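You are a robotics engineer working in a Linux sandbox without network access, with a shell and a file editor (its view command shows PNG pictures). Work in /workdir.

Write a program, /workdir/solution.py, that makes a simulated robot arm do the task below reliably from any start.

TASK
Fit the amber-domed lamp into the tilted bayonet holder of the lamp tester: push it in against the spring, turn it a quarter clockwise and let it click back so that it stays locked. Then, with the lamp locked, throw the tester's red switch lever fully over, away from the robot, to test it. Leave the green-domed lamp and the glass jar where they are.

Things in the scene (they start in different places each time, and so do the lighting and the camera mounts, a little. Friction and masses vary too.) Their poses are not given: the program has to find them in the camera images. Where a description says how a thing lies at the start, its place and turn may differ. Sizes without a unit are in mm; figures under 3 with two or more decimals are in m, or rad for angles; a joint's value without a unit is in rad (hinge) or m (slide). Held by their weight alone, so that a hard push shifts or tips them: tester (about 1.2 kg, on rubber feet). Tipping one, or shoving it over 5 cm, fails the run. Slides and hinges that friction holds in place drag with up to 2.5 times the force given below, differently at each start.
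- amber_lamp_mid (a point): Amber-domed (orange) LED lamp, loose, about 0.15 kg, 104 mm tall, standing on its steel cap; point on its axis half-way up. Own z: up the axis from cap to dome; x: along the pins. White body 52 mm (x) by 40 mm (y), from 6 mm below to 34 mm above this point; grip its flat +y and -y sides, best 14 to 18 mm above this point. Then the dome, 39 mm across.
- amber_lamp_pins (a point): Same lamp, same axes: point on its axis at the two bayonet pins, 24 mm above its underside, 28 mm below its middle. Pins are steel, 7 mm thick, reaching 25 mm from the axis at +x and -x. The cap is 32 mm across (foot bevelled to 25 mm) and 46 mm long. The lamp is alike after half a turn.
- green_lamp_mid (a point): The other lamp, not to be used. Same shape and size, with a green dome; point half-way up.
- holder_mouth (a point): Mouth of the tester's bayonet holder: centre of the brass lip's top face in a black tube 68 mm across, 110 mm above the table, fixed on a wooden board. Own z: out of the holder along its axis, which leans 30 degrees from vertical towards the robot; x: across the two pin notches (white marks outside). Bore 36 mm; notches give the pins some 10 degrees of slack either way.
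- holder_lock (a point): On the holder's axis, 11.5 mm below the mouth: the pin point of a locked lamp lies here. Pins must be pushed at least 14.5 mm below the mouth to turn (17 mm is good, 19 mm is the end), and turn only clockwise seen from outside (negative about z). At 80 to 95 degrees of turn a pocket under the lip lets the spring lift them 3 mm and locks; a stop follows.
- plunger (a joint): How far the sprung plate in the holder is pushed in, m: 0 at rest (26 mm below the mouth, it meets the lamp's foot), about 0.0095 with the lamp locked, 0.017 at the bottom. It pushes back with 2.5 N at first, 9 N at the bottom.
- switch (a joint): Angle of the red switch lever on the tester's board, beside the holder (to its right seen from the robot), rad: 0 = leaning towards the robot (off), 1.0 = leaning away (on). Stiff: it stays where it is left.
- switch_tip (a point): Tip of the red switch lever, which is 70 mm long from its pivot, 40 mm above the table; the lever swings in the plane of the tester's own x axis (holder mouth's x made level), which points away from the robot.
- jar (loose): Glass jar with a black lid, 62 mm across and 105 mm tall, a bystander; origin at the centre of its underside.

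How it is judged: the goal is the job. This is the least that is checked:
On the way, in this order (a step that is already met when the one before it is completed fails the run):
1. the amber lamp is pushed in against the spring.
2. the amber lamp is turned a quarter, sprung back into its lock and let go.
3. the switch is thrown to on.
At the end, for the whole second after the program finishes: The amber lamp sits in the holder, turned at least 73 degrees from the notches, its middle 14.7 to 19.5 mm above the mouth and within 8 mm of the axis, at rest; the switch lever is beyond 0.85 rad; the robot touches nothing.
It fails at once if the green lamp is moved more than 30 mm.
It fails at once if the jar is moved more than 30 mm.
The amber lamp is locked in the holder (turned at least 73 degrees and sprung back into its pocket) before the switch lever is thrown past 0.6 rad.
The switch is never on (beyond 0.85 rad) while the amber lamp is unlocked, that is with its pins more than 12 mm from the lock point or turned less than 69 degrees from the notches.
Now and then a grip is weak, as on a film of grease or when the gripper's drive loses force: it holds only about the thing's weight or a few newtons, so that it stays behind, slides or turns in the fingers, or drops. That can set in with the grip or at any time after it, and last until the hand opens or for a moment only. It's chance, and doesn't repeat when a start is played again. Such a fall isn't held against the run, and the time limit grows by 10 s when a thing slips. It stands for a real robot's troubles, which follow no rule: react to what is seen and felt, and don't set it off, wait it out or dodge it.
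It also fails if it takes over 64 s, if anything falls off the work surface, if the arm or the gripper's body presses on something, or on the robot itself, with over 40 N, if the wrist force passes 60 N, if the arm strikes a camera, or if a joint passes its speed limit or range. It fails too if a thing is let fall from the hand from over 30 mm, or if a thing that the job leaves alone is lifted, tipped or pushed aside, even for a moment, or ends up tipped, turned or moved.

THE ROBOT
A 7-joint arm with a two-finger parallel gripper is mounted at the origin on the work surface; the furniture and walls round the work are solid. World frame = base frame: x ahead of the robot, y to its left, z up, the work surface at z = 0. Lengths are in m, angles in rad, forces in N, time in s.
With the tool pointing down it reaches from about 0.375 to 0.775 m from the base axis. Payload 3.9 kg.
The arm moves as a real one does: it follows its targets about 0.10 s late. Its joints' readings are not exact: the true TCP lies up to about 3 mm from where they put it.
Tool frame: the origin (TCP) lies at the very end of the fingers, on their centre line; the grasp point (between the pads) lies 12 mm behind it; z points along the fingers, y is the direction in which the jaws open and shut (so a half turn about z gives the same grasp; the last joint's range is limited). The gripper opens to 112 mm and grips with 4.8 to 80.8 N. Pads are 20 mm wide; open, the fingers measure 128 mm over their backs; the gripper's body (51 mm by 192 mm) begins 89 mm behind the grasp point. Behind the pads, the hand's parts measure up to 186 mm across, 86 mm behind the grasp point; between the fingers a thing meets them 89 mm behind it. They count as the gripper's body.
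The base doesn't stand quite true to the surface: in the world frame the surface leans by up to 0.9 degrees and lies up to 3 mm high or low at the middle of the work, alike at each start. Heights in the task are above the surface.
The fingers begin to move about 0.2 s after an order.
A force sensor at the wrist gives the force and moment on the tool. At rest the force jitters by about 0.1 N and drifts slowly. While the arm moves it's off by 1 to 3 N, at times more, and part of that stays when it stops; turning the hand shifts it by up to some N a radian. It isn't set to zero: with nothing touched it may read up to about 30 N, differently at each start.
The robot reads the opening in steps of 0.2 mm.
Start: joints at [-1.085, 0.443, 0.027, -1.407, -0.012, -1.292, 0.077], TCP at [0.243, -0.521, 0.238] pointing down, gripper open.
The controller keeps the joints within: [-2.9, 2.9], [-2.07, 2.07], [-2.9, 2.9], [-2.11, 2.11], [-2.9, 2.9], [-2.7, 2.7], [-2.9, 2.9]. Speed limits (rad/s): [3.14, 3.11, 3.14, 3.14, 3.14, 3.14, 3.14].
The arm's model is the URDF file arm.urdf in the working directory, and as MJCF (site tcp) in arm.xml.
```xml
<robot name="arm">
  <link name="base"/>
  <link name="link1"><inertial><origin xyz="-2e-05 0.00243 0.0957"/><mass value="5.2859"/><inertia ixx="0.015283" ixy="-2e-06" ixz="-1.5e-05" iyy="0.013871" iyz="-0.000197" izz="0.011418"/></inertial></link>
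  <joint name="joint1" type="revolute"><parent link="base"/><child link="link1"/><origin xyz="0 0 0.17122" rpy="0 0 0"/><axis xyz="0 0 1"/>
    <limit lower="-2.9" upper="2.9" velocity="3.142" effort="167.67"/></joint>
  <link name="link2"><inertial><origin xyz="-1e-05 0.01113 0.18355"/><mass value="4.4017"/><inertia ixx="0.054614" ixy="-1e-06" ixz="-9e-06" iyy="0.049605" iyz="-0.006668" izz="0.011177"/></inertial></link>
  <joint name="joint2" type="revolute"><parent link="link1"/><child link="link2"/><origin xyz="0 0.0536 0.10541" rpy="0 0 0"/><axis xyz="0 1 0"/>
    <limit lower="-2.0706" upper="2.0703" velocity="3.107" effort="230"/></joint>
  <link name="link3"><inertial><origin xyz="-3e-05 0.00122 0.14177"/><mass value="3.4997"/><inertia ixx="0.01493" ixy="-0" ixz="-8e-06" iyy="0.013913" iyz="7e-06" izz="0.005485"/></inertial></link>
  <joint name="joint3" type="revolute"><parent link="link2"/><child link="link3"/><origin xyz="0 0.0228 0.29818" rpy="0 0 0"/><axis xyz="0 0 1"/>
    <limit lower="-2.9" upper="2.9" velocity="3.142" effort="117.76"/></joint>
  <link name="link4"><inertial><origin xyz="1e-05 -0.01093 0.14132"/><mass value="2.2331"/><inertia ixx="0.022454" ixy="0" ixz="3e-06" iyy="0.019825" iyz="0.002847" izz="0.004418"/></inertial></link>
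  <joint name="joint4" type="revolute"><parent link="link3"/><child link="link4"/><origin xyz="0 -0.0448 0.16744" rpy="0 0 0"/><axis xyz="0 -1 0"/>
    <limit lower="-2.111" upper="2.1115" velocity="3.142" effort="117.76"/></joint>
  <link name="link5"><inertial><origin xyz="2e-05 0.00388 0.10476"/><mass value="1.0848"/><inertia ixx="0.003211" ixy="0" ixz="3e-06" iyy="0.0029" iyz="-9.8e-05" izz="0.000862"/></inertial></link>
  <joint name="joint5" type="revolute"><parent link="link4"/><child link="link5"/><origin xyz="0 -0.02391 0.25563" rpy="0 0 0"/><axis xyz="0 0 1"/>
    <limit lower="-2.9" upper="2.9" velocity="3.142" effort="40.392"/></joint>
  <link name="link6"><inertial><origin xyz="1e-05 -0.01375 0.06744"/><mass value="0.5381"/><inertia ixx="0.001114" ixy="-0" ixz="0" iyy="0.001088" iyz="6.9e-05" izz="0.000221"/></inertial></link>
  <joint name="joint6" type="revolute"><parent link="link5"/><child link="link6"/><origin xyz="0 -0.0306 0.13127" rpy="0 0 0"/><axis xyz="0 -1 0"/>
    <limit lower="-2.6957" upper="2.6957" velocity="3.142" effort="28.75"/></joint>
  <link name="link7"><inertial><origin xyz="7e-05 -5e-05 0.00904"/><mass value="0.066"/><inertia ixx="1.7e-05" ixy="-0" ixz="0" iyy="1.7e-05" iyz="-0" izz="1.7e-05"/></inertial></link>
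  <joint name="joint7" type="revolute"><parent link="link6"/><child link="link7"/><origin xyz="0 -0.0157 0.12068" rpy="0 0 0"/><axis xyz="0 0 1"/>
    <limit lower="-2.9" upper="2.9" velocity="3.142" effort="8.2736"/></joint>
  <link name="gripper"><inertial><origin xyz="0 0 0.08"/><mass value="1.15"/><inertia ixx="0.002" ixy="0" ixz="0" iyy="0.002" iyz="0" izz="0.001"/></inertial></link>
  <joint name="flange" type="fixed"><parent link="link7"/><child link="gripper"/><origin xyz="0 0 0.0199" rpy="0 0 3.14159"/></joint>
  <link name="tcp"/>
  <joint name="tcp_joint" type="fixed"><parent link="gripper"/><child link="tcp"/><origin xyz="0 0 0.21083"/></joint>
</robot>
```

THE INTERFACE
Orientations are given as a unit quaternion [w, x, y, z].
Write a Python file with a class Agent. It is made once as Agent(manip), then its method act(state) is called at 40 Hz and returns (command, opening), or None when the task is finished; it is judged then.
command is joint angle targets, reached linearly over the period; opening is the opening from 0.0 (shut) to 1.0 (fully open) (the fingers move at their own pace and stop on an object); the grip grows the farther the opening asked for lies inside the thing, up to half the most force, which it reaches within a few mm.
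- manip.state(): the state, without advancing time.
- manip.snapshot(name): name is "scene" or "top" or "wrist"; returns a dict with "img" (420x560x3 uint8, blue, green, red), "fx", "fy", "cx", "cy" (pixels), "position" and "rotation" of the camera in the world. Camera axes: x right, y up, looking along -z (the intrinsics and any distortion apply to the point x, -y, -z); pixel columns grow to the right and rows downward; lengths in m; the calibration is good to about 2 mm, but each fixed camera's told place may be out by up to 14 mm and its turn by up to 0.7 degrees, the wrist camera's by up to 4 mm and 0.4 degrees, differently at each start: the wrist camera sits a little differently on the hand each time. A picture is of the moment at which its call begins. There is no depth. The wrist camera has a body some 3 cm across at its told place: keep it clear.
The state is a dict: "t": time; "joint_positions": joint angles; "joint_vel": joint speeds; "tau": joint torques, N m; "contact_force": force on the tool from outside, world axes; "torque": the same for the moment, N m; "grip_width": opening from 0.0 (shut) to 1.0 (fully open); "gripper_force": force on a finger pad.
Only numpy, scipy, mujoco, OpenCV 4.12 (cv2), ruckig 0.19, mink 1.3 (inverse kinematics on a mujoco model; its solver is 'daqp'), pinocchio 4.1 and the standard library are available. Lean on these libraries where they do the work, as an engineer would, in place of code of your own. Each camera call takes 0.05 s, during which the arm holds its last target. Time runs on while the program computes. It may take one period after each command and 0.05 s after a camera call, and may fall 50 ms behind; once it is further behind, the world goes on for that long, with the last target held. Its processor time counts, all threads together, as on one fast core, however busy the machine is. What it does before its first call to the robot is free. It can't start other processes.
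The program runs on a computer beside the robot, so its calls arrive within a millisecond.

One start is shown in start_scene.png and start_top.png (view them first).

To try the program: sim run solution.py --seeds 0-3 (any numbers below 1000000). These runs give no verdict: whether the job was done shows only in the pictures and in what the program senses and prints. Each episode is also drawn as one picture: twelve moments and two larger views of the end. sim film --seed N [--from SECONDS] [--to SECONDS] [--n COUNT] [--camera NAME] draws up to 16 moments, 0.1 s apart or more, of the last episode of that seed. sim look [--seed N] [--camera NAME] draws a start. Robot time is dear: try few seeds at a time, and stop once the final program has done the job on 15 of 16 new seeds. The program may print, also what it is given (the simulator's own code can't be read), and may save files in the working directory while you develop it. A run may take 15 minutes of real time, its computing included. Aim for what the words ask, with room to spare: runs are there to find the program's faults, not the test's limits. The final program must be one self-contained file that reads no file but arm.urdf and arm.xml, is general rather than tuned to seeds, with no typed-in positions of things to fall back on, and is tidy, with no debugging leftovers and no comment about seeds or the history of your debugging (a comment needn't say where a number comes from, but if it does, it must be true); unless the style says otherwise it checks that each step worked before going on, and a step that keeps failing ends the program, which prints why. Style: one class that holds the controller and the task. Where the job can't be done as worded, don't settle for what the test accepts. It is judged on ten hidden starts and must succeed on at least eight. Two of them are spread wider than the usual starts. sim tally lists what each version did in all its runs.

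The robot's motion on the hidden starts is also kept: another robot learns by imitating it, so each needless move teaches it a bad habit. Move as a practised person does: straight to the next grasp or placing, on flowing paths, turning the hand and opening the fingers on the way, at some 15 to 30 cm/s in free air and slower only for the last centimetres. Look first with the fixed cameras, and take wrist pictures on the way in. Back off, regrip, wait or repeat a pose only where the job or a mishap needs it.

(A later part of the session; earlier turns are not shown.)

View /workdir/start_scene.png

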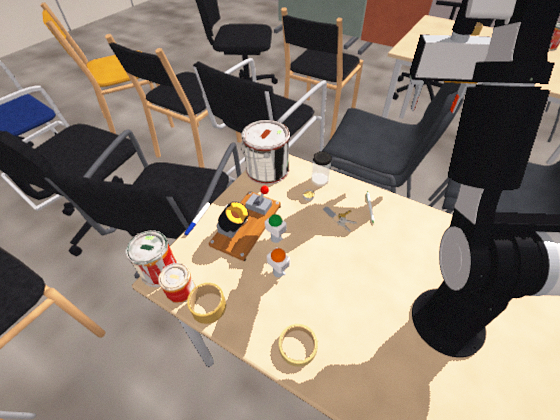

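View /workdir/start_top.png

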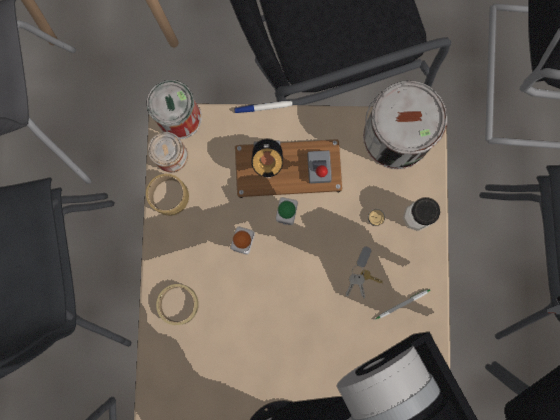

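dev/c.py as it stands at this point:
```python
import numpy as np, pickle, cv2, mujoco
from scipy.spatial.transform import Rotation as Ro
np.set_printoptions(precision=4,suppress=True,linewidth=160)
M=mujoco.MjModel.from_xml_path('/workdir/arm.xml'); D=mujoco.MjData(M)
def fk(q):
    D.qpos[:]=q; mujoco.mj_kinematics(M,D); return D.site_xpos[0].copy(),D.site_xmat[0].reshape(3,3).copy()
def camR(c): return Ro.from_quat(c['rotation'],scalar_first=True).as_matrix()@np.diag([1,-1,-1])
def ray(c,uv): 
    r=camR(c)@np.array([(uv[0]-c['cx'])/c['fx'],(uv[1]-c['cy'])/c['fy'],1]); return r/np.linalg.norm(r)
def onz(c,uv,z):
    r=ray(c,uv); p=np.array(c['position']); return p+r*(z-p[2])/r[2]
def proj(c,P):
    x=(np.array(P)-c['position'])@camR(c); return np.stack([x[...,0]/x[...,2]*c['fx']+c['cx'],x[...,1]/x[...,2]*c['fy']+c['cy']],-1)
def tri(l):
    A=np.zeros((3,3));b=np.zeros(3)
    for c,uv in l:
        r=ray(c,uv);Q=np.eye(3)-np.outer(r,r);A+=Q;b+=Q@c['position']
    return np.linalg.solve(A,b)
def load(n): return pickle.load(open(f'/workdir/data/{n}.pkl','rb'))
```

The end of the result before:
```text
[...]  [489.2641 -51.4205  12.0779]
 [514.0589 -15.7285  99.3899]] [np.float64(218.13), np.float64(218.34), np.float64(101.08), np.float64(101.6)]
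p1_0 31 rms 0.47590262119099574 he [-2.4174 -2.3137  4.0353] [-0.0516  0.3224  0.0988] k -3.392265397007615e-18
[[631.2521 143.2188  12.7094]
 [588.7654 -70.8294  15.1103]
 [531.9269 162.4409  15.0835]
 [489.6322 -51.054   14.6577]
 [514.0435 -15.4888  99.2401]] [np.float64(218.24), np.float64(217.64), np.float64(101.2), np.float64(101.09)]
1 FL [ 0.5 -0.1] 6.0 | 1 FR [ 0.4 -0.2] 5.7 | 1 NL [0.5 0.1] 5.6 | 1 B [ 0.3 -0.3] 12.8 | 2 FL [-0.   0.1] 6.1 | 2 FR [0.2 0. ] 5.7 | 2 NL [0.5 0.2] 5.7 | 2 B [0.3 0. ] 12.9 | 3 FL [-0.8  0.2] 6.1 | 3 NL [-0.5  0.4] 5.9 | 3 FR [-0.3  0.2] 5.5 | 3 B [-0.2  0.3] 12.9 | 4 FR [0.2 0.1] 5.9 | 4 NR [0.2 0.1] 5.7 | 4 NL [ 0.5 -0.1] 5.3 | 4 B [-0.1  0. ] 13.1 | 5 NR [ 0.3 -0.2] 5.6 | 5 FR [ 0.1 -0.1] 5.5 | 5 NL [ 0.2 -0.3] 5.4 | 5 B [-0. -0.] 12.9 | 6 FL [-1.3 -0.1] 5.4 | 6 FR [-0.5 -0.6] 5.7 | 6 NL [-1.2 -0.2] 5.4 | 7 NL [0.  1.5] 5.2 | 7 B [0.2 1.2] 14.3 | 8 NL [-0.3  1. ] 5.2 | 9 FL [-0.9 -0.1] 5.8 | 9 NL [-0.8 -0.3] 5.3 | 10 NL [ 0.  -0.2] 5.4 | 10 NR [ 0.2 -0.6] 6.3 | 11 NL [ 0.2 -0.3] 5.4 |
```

```bash
cd /workdir/dev; cat > vis.py <<'E'
from collections import namedtuple
import cv2, numpy as np
from scipy.spatial.transform import Rotation

MM = 1e-3
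X, Y, Z = np.eye(3)

def pose(position=(0, 0, 0), turn=(0, 0, 0)):
    """4x4 transform from a position and a rotation vector."""
    T = np.eye(4)
    T[:3, :3] = cv2.Rodrigues(np.asarray(turn, float))[0]
    T[:3, 3] = position
    return T

def rotvec(R):
    return Rotation.from_matrix(R[:3, :3]).as_rotvec()

def apply(T, points):
    return points @ T[:3, :3].T + T[:3, 3]

inv = np.linalg.inv

WARM, RED, BRIGHT = np.array([[-1., 0, 1], [0, -1, 1], [0, .25, .25]])
Part = namedtuple("Part", "points cue hides", defaults=[True])
View = namedtuple("View", "log K pose hand")
LOG = np.log(np.arange(256) + 15).astype(np.float32)

def lathe(profile, at=(0, 0, 0), n=24):
    a = np.linspace(0, 2 * np.pi, n, endpoint=False)
    return MM * (np.vstack([np.c_[r * np.cos(a), r * np.sin(a), np.full(n, z)] for r, z in profile]) + at)

def ball(r, at=(0, 0, 0)):
    return lathe([(r * np.cos(a), r * np.sin(a)) for a in np.linspace(-1.4, 1.4, 11)], at)

def box(xs, ys, zs, bevel=0.0):
    corners = np.array([(x, y, z) for x in xs for y in ys for z in zs], float)
    inward = np.sign(corners.mean(0) - corners)
    cuts = [1 - X, 1 - Y, 1 - Z, .42 * np.ones(3)]
    return MM * np.vstack([corners + bevel * inward * cut for cut in cuts])

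def project(view, points):
    p = apply(inv(view.pose), points) @ view.K.T
    return p[..., :2] / np.maximum(p[..., 2:], 0.02)

def paint(mask, uv, margin=5):
    hull = cv2.convexHull(np.round(uv).astype(np.int32))
    cv2.fillConvexPoly(mask, hull, 1)
    cv2.polylines(mask, [hull], True, 1, margin)

def outline(view, parts, T, mask, step):
    """Visible outline of convex parts (listed front first): model points, pixels, outward normals, cues."""
    mask = mask.copy()
    found = []
    for j,part in enumerate(parts):
        uv = project(view, apply(T, part.points))
        if part.cue is not None:
            hull = cv2.convexHull(uv.astype(np.float32), returnPoints=False).ravel()
            a, b = hull, np.roll(hull, -1)
            side = uv[b] - uv[a]
            length = np.linalg.norm(side, axis=1) + 1e-9
            end = np.cumsum(length)
            at = np.linspace(0, end[-1], int(np.clip(end[-1] / step, 12, 90)), endpoint=False)
            k = np.searchsorted(end, at)
            f = ((end[k] - at) / length[k])[:, None]
            points = f * part.points[a[k]] + (1 - f) * part.points[b[k]]
            pixels = project(view, apply(T, points))
            normals = side[k, ::-1] * (1, -1) / length[k, None]
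            u, v = np.round(pixels).astype(int).T
            keep = (u > 3) & (v > 3) & (u < mask.shape[1] - 4) & (v < mask.shape[0] - 4)
            keep[keep] = mask[v[keep], u[keep]] == 0
            found.append(np.c_[points, pixels, normals, np.tile(part.cue, (len(k), 1)),np.full(len(k),j),a[k],b[k],f][keep])
        if part.hides:
            paint(mask, uv)
    return np.split(np.vstack(found), [3, 5, 7,10], axis=1)

def sample(view, pixels):
    return cv2.remap(view.log, pixels.astype(np.float32), None, cv2.INTER_LINEAR, borderMode=cv2.BORDER_REPLICATE)

def find_edges(view, pixels, normals, cues, reach):
    """Distance along each normal to the nearest strong fall of the cue, and how clear that fall is."""
    s = np.arange(-reach - 1.5, reach + 1.6, 0.5)
    profile = np.einsum("nkc,nc->nk", sample(view, pixels[:, None] + s[:, None] * normals[:, None]), cues)
    fall = profile[:, :-4] - profile[:, 4:]
    s = s[2:-2]
    k = 1 + np.argmax((fall * (1 - 0.5 * (s / reach) ** 2))[:, 1:-1], axis=1)
    before, peak, after = (fall[np.arange(len(k)), k + i] for i in (-1, 0, 1))
    fine = np.clip(0.5 * (after - before) / np.maximum(2 * peak - before - after, 1e-6), -1, 1)
    return s[k] + 0.5 * fine, np.clip((peak - 0.03) / 0.1, 0, 1)

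def fit(view, parts, guess, sigma, mask, reaches=(8, 5, 3, 2), start=None, step=5):
    T = guess if start is None else start
    prior = np.diag(1 / np.square(sigma))
    for reach in reaches:
        points, pixels, normals, cues,_ = outline(view, parts, T, mask, step)
        if len(points) < 12:
            return guess, 0.0
        gap, clear = find_edges(view, pixels, normals, cues, reach)
        to_camera = inv(view.pose) @ T
        p = apply(to_camera, points)
        along = np.c_[normals, -np.sum(normals * p[:, :2], axis=1) / p[:, 2]] * view.K[0, 0] / p[:, 2:]
        along = along @ to_camera[:3, :3]
        J = np.c_[along, np.cross(points, along)]
        off = inv(T) @ guess
        pull = prior @ np.r_[off[:3, 3], rotvec(off)]
        move = np.zeros(6)
        for scale in reach * np.array([0.8, 0.5, 0.3, 0.25]):
            w = clear / (1 + ((gap - J @ move) / scale) ** 2) ** 2
            move = np.linalg.solve(J.T @ (J * w[:, None]) + prior, J.T @ (w * gap) + pull)
        T = T @ pose(move[:3], move[3:])
    return T, np.mean(clear * (np.abs(gap - J @ move) < 1.0))

def mkview(c,corr=np.eye(4),hand=None):
    T=np.eye(4); T[:3,:3]=Rotation.from_quat(c['rotation'],scalar_first=True).as_matrix()*[1,-1,-1]; T[:3,3]=c['position']
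    return View(cv2.LUT(c['img'],LOG),np.array([[c['fx'],0,c['cx']],[0,c['fy'],c['cy']],[0,0,1]]),T@corr,hand)
def draw(img,view,parts,T,mask,k=2):
    im=cv2.resize(img,None,fx=k,fy=k,interpolation=cv2.INTER_CUBIC)
    pts,px,n,cu,_=outline(view,parts,T,mask,5)
    if len(px)==0: return im
    g,cl=find_edges(view,px,n,cu,2)
    for p,a,b in zip(px,g,cl): cv2.circle(im,tuple(np.round(((p+.5)*k-.5)*8).astype(int)),10,(0,255,0) if abs(a)<1 and b>.5 else (255,0,255),-1,cv2.LINE_AA,3)
    return im
E
cat > cal.py <<'E'
from c import *
from vis import *
from scipy.optimize import least_squares
def calibrate(items,make,d,dsig,psig,reaches=(6,4,3,2,2)):
    """items: [view,T,mask,extra]; refines dims d and poses"""
    d=np.array(d,float); d0=d.copy(); G=[it[1].copy() for it in items]
    for reach in reaches:
        obs=[]
        for it in items:
            pts,px,n,cu,ix=outline(it[0],make(d,it[3]),it[1],it[2],5); g,cl=find_edges(it[0],px,n,cu,reach); obs.append((px+n*g[:,None],n,cl,ix))
        def one(i,dd,x):
            it=items[i]; o,n,cl,ix=obs[i]; parts=make(dd,it[3]); off=np.cumsum([0]+[len(p.points) for p in parts]); A=np.vstack([p.points for p in parts]); j=off[ix[:,0].astype(int)]
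            P=A[j+ix[:,1].astype(int)]*ix[:,3:]+A[j+ix[:,2].astype(int)]*(1-ix[:,3:]); T=it[1]@pose(x[:3],x[3:]); e=inv(G[i])@T
            return np.r_[np.sum((project(it[0],apply(T,P))-o)*n,1)*cl,np.r_[e[:3,3],rotvec(e)]/psig]
        N=len(items); nd=len(d); x=np.zeros((N,6))
        for _ in range(4):
            H=np.zeros((nd+6*N,)*2); b=np.zeros(nd+6*N); H[:nd,:nd]=np.diag(1/np.square(dsig)); b[:nd]=(d0-d)/np.square(dsig); rs=[]
            for i in range(N):
                r=one(i,d,x[i]); J=np.array([(one(i,d+1e-3*e,x[i])-r)/1e-3 for e in np.eye(nd)]+[(one(i,d,x[i]+1e-6*e)-r)/1e-6 for e in np.eye(6)]).T
                w=1/(1+(r/(reach*.35))**2)**2; w[-6:]=1; k=np.r_[:nd,nd+6*i:nd+6*i+6]; H[np.ix_(k,k)]+=J.T@(J*w[:,None]); b[k]-=J.T@(w*r); rs.append(np.median(abs(r)))
            s=np.linalg.solve(H,b); d+=s[:nd]; x+=s[nd:].reshape(N,6)
        for it,xx in zip(items,x): it[1]=it[1]@pose(xx[:3],xx[3:])
    print('dims',d.round(2),'\n +-',np.sqrt(np.diag(np.linalg.inv(H)))[:nd].round(2),'med',np.mean(rs).round(2))
    return d,G
def handpose(st):
    p,R=fk(st['joint_positions']); T=np.eye(4); T[:3,:3]=R; T[:3,3]=p; return T
def pads(d,w):
    return [Part(box((-d[0],d[0]),(s*(w/2+d[1]),s*(w/2+d[2])),(d[3],d[4])),RED) for s in (-1,1)]
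if __name__=='__main__':
    cs=[(dict(load(f'start{s}')['wrist'],st=load(f'start{s}')['st']),s) for s in range(14)]+[(load(f'p1_{s}')['pics'][1+i],s) for s in (0,6) for i in (1,9,10)]
    items=[]
    for c,s in cs:
        m=np.zeros((420,560),'u1'); m[346:]=1
        items.append([mkview(c),handpose(c['st']),m,c['st']['grip_width']*112])
    d,G=calibrate(items,pads,[9,0,2.5,-45,-1],[1,.3,1,10,.3],np.r_[[.003]*3,[.004]*3],(14,10,6,4,3,2,2))
    for (c,s),it,g in zip(cs,items,G):
        e=inv(g)@it[1]; C=inv(it[0].pose)@g@inv(it[1])@it[0].pose; print(s,round(it[3]),e[:3,3]*1e3,np.degrees(rotvec(e)),'cam',C[:3,3]*1e3)
    cv2.imwrite('/tmp/a.png',np.vstack([draw(cs[i][0]['img'],items[i][0],pads(d,items[i][3]),items[i][1],items[i][2],3)[660:1100] for i in (0,1,15,16)]))
E
python cal.py
```

View /tmp/a.png

```text
dims [ 10.3    0.5    1.36 -56.93  -1.08] 
 +- [0.08 0.14 0.17 0.4  0.29] med 0.21
0 112 [-0.6786  1.187  -0.4477] [ 0.1563 -0.0234 -0.028 ] cam [-1.6662 -0.7036  0.2959]
1 112 [-0.0332 -2.5345 -0.1516] [ 0.0776 -0.0005  0.0021] cam [ 2.2746 -0.0708  0.1541]
2 112 [-1.4006  0.8011  0.8397] [-0.1025  0.018   0.1731] cam [-0.6952 -1.1645 -1.164 ]
3 112 [ 1.6275  0.1901 -1.0451] [ 0.0784 -0.0147  0.0757] cam [-0.5479  1.3863  1.4307]
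4 112 [2.3436 0.2247 3.4   ] [ 0.019  -0.0067 -0.0882] cam [-0.1755  3.1081 -2.7237]
5 112 [4.2105 1.1202 1.8653] [-0.0621 -0.0156  0.1252] cam [-1.0717  4.632  -0.7878]
6 112 [ 1.2816  1.2962 -2.5198] [ 0.0311 -0.0225 -0.0361] cam [-1.3503  0.6899  2.7529]
7 112 [ 1.3373 -0.804  -0.4845] [-0.0413 -0.0385 -0.0582] cam [1.017  1.3027 0.7675]
8 112 [ 0.4612 -1.0692 -0.5153] [-0.1264  0.0044  0.1849] cam [1.2413 0.3541 0.5969]
9 112 [ 1.6599  1.8338 -0.6445] [-0.0998  0.0577  0.0297] cam [-1.5431  1.2619  1.0341]
10 112 [-0.7076 -2.435   2.4931] [0.1293 0.0212 0.0036] cam [ 1.9952 -0.155  -2.5537]
11 112 [-1.5784  1.4645  1.552 ] [-0.1286 -0.0129  0.045 ] cam [-1.096  -1.0821 -1.9297]
12 112 [ 2.62   -0.2647 -2.04  ] [ 0.0592 -0.025   0.124 ] cam [-0.09    2.1523  2.6321]
13 112 [ 1.4509  2.2903 -1.1818] [-0.1342  0.0596  0.0337] cam [-1.8924  0.9247  1.4949]
0 112 [-0.6164  1.2621 -0.4219] [ 0.062  -0.0083 -0.0394] cam [-1.4141 -0.6869  0.2675]
0 45 [ 1.2848  0.6677 -4.3882] [ 0.2317 -0.0333  0.0733] cam [-1.514   0.2861  4.6194]
0 78 [-0.1597  1.095  -1.5638] [ 0.1431 -0.0286 -0.0128] cam [-1.5482 -0.452   1.5001]
6 112 [1.2871 1.318  6.1206] [ 0.0632 -0.0033 -0.0544] cam [-1.4645  2.7442 -5.6047]
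6 45 [ 3.1795  0.7358 -6.6426] [ 0.125  -0.0393  0.0567] cam [-1.208   1.5907  7.2388]
6 78 [ 1.766   1.1419 -3.6899] [ 0.0741 -0.0389 -0.08  ] cam [-1.278   0.9139  4.0069]
```

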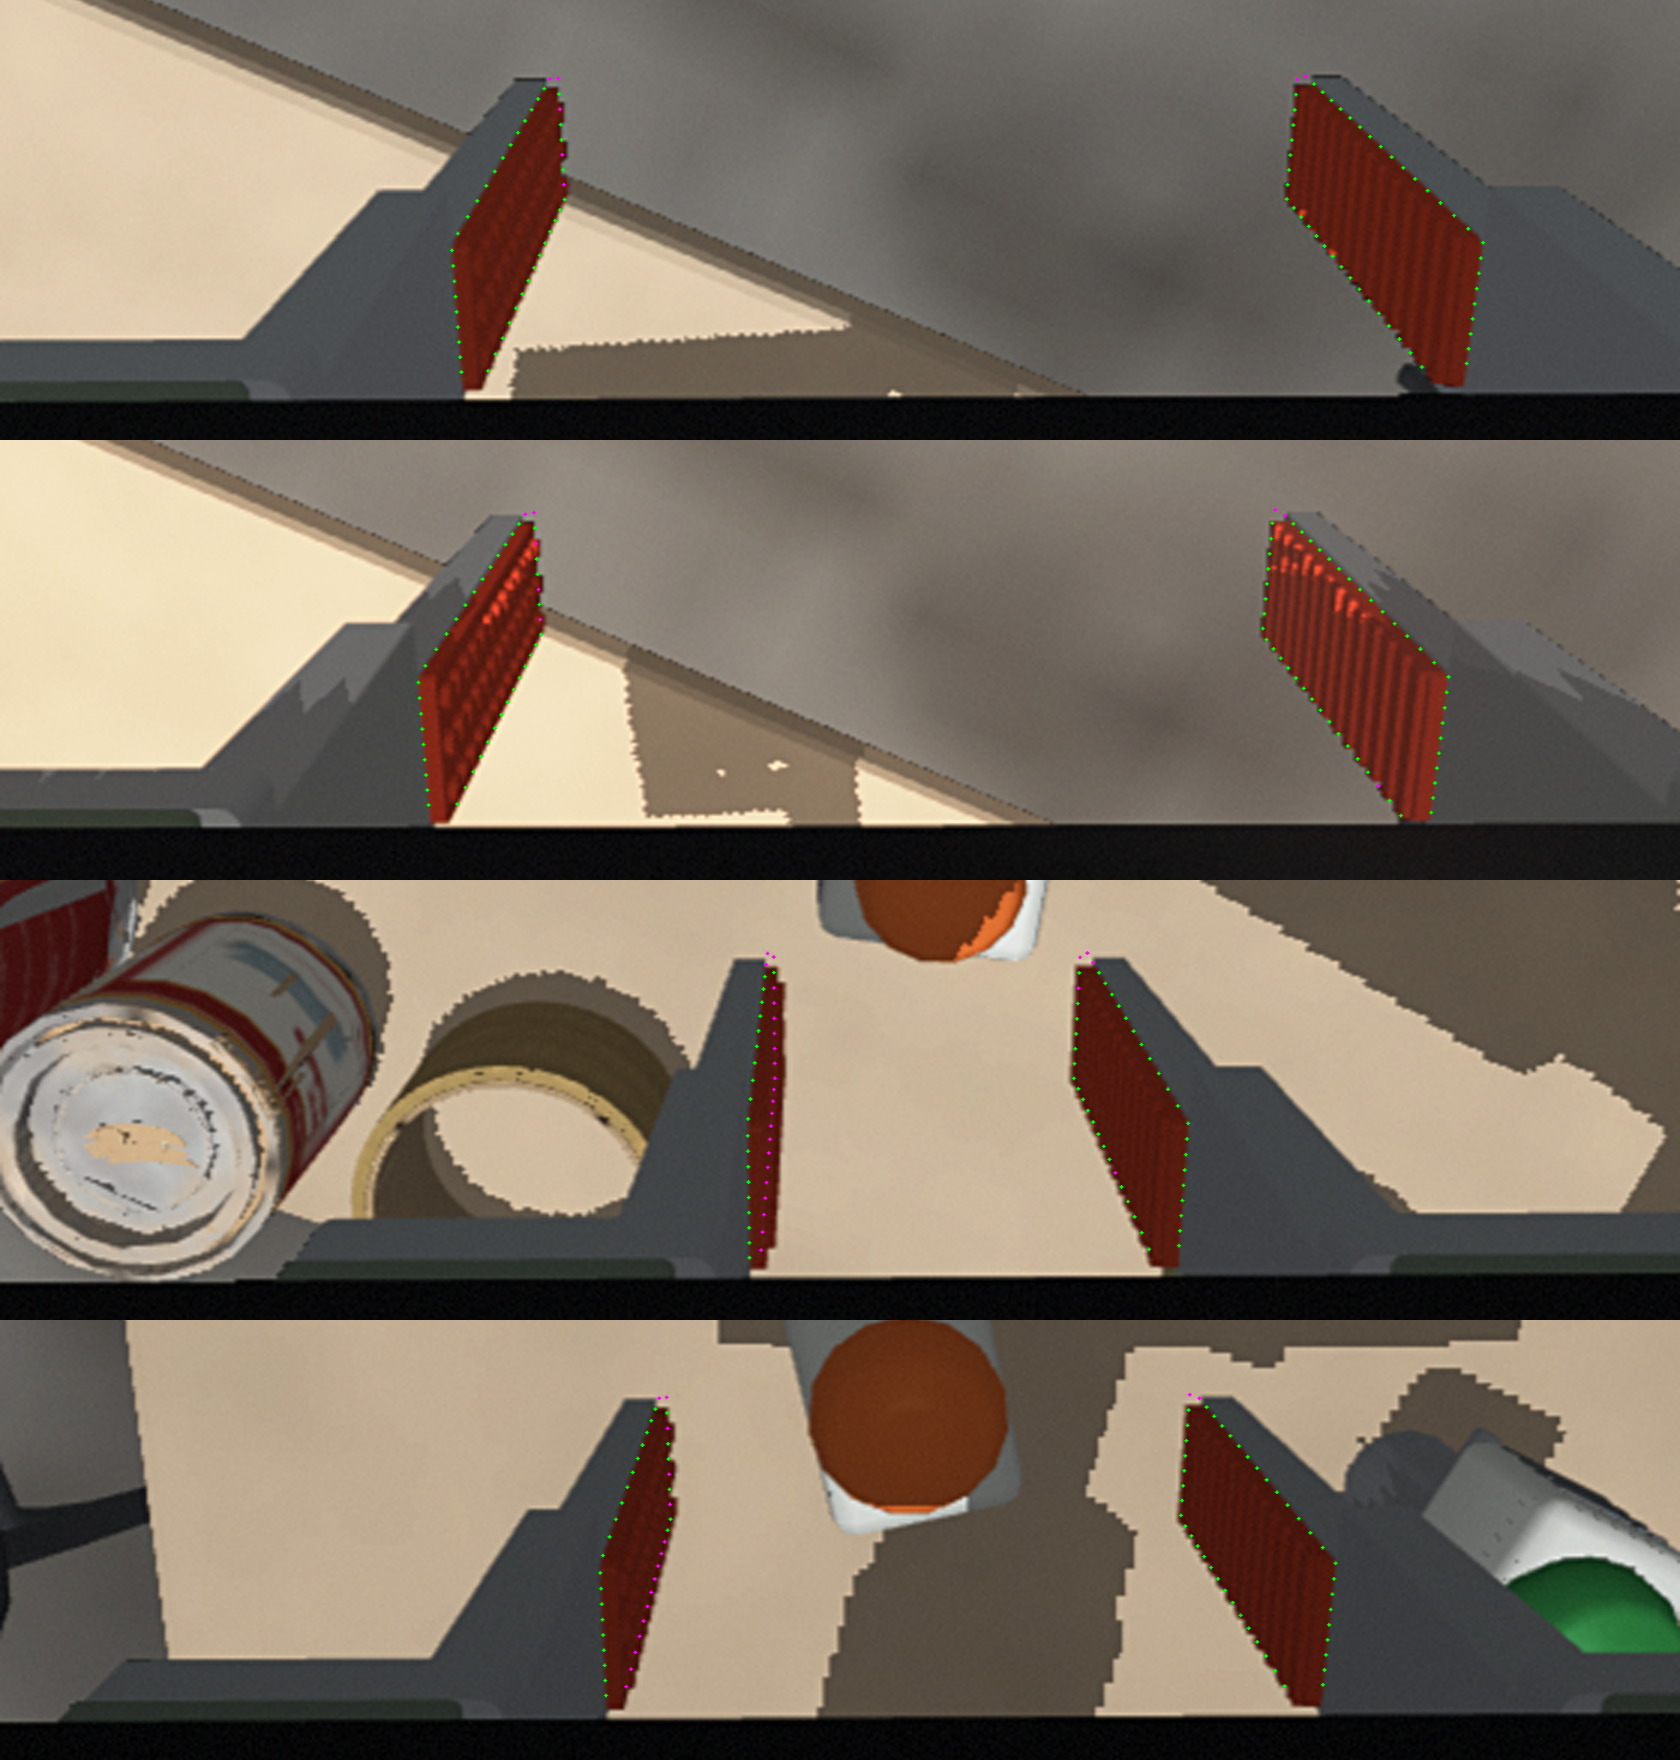

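```bash
cd /workdir/dev; python - <<'E'
s=open('vis.py').read()
a=s.index('def sample'); b=s.index('def fit')
s=s[:a]+'''def sample(view, pixels):
    return cv2.remap(view.image, pixels.astype(np.float32), None, cv2.INTER_LINEAR, borderMode=cv2.BORDER_REPLICATE)

def find_edges(view, pixels, normals, cues, reach):
    """Distance along each normal to the nearest strong fall of the cue, and how clear that fall is."""
    s = np.arange(-reach - 1, reach + 1.1, 0.5)
    profile = np.einsum("nkc,nc->nk", np.log(sample(view, pixels[:, None] + s[:, None] * normals[:, None])), cues)
    fall = profile[:, :-4] - profile[:, 4:]
    s = s[2:-2]
    k = np.argmax(fall * (1 - 0.5 * (s / reach) ** 2), axis=1)
    clear = np.clip((fall[np.arange(len(k)), k] - 0.03) / 0.1, 0, 1)
    across = s[k, None] + np.linspace(-1.75, 1.75, 8)
    colours = sample(view, pixels[:, None] + across[..., None] * normals[:, None])
    colours -= colours[:, -1:]
    inside = np.einsum("nkc,nc->nk", colours, colours[:, 0]) / (np.sum(colours[:, 0] ** 2, axis=1)[:, None] + 1)
    return s[k] - 2 + 0.5 * np.clip(inside, 0, 1).sum(axis=1), clear

'''+s[b:]
s=s.replace('"log K','"image K').replace("cv2.LUT(c['img'],LOG)","c['img'].astype('f4')+15")
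open('vis.py','w').write(s)
s=open('cal.py').read()
a=s.index('def pads'); b=s.index("if __name")
s=s[:a]+'''def pads(d,w):
    return [Part(MM*np.array([(x*hw,s*(w/2+t),z) for x in (-1,1) for hw,z,ts in ((d[0],d[3],(d[1],d[2])),(d[5],d[4],(d[6],d[7]))) for t in ts]),RED) for s in (-1,1)]
'''+s[b:]
s=s.replace("[9,0,2.5,-45,-1],[1,.3,1,10,.3]","[10,0,2,-55,-1,9,0,2],[1,.5,1,10,.1,1,.5,1]").replace("(14,10,6,4,3,2,2)","(12,8,6,4,4,3,3,2,2)")
open('cal.py','w').write(s)
E
python cal.py
```

View /tmp/a.png

```text
dims [ 10.42   0.83   1.8  -55.86  -1.02   9.73   0.19   2.3 ] 
 +- [0.12 0.17 0.17 0.33 0.1  0.1  0.14 0.17] med 0.27
0 112 [-1.1517  1.3792 -0.4403] [ 0.0948 -0.0111 -0.034 ] cam [-1.6464 -1.2015  0.1617]
1 112 [-0.4992 -2.3886 -0.1362] [ 0.0319  0.028  -0.0157] cam [ 2.3042 -0.6208  0.0284]
2 112 [-1.9368  0.9232  0.8809] [-0.087   0.0131  0.1541] cam [-0.8445 -1.6622 -1.3353]
3 112 [ 1.1458  0.3473 -1.098 ] [0.0208 0.0027 0.0417] cam [-0.4709  0.8406  1.355 ]
4 112 [1.9186 0.3132 3.3868] [ 0.0409  0.0123 -0.1195] cam [-0.2965  2.6154 -2.8036]
5 112 [3.7168 1.2217 1.9496] [-0.0314  0.0126  0.1265] cam [-1.2788  4.0725 -0.9712]
6 112 [ 0.8278  1.4474 -2.4565] [ 0.0238  0.0024 -0.0485] cam [-1.4608  0.1755  2.5891]
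7 112 [ 0.892  -0.7086 -0.5279] [-0.0201  0.0005 -0.0543] cam [0.847  0.7222 0.7231]
8 112 [ 0.0048 -0.965  -0.5339] [-0.1169  0.0245  0.1616] cam [ 1.1356 -0.1695  0.5132]
9 112 [ 1.1572  1.9681 -0.5966] [-0.0993  0.0716  0.0202] cam [-1.6666  0.7346  0.8705]
10 112 [-1.2103 -2.3006  2.491 ] [0.077  0.0297 0.0039] cam [ 2.0361 -0.6706 -2.6815]
11 112 [-2.0372  1.6188  1.5918] [-0.1462  0.0216  0.0509] cam [-1.1996 -1.6376 -2.0681]
12 112 [ 2.1299 -0.1563 -2.0544] [ 0.0752 -0.001   0.0719] cam [-0.1839  1.5762  2.5371]
13 112 [ 0.9439  2.4294 -1.2938] [-0.1464  0.0558  0.0544] cam [-2.019   0.426   1.4754]
0 112 [-1.1468  1.38   -0.426 ] [ 0.0885  0.0038 -0.039 ] cam [-1.6196 -1.2469  0.1546]
0 45 [-0.5125  1.1817 -3.1586] [ 0.0243 -0.0237  0.0492] cam [-1.3264 -1.179   2.9339]
0 78 [-1.0417  1.3135 -1.1973] [ 0.1122 -0.0445 -0.0763] cam [-1.5795 -1.1756  0.9075]
6 112 [ 0.8615  1.449  -2.42  ] [ 0.0225  0.0457 -0.0614] cam [-1.4409  0.0624  2.5814]
6 45 [ 1.0691  1.1967 -5.1576] [-0.0421 -0.0109  0.0075] cam [-1.0697 -0.1888  5.2465]
6 78 [ 0.8603  1.4152 -3.2118] [-0.0192 -0.0595 -0.0915] cam [-1.2311  0.2287  3.2851]
```

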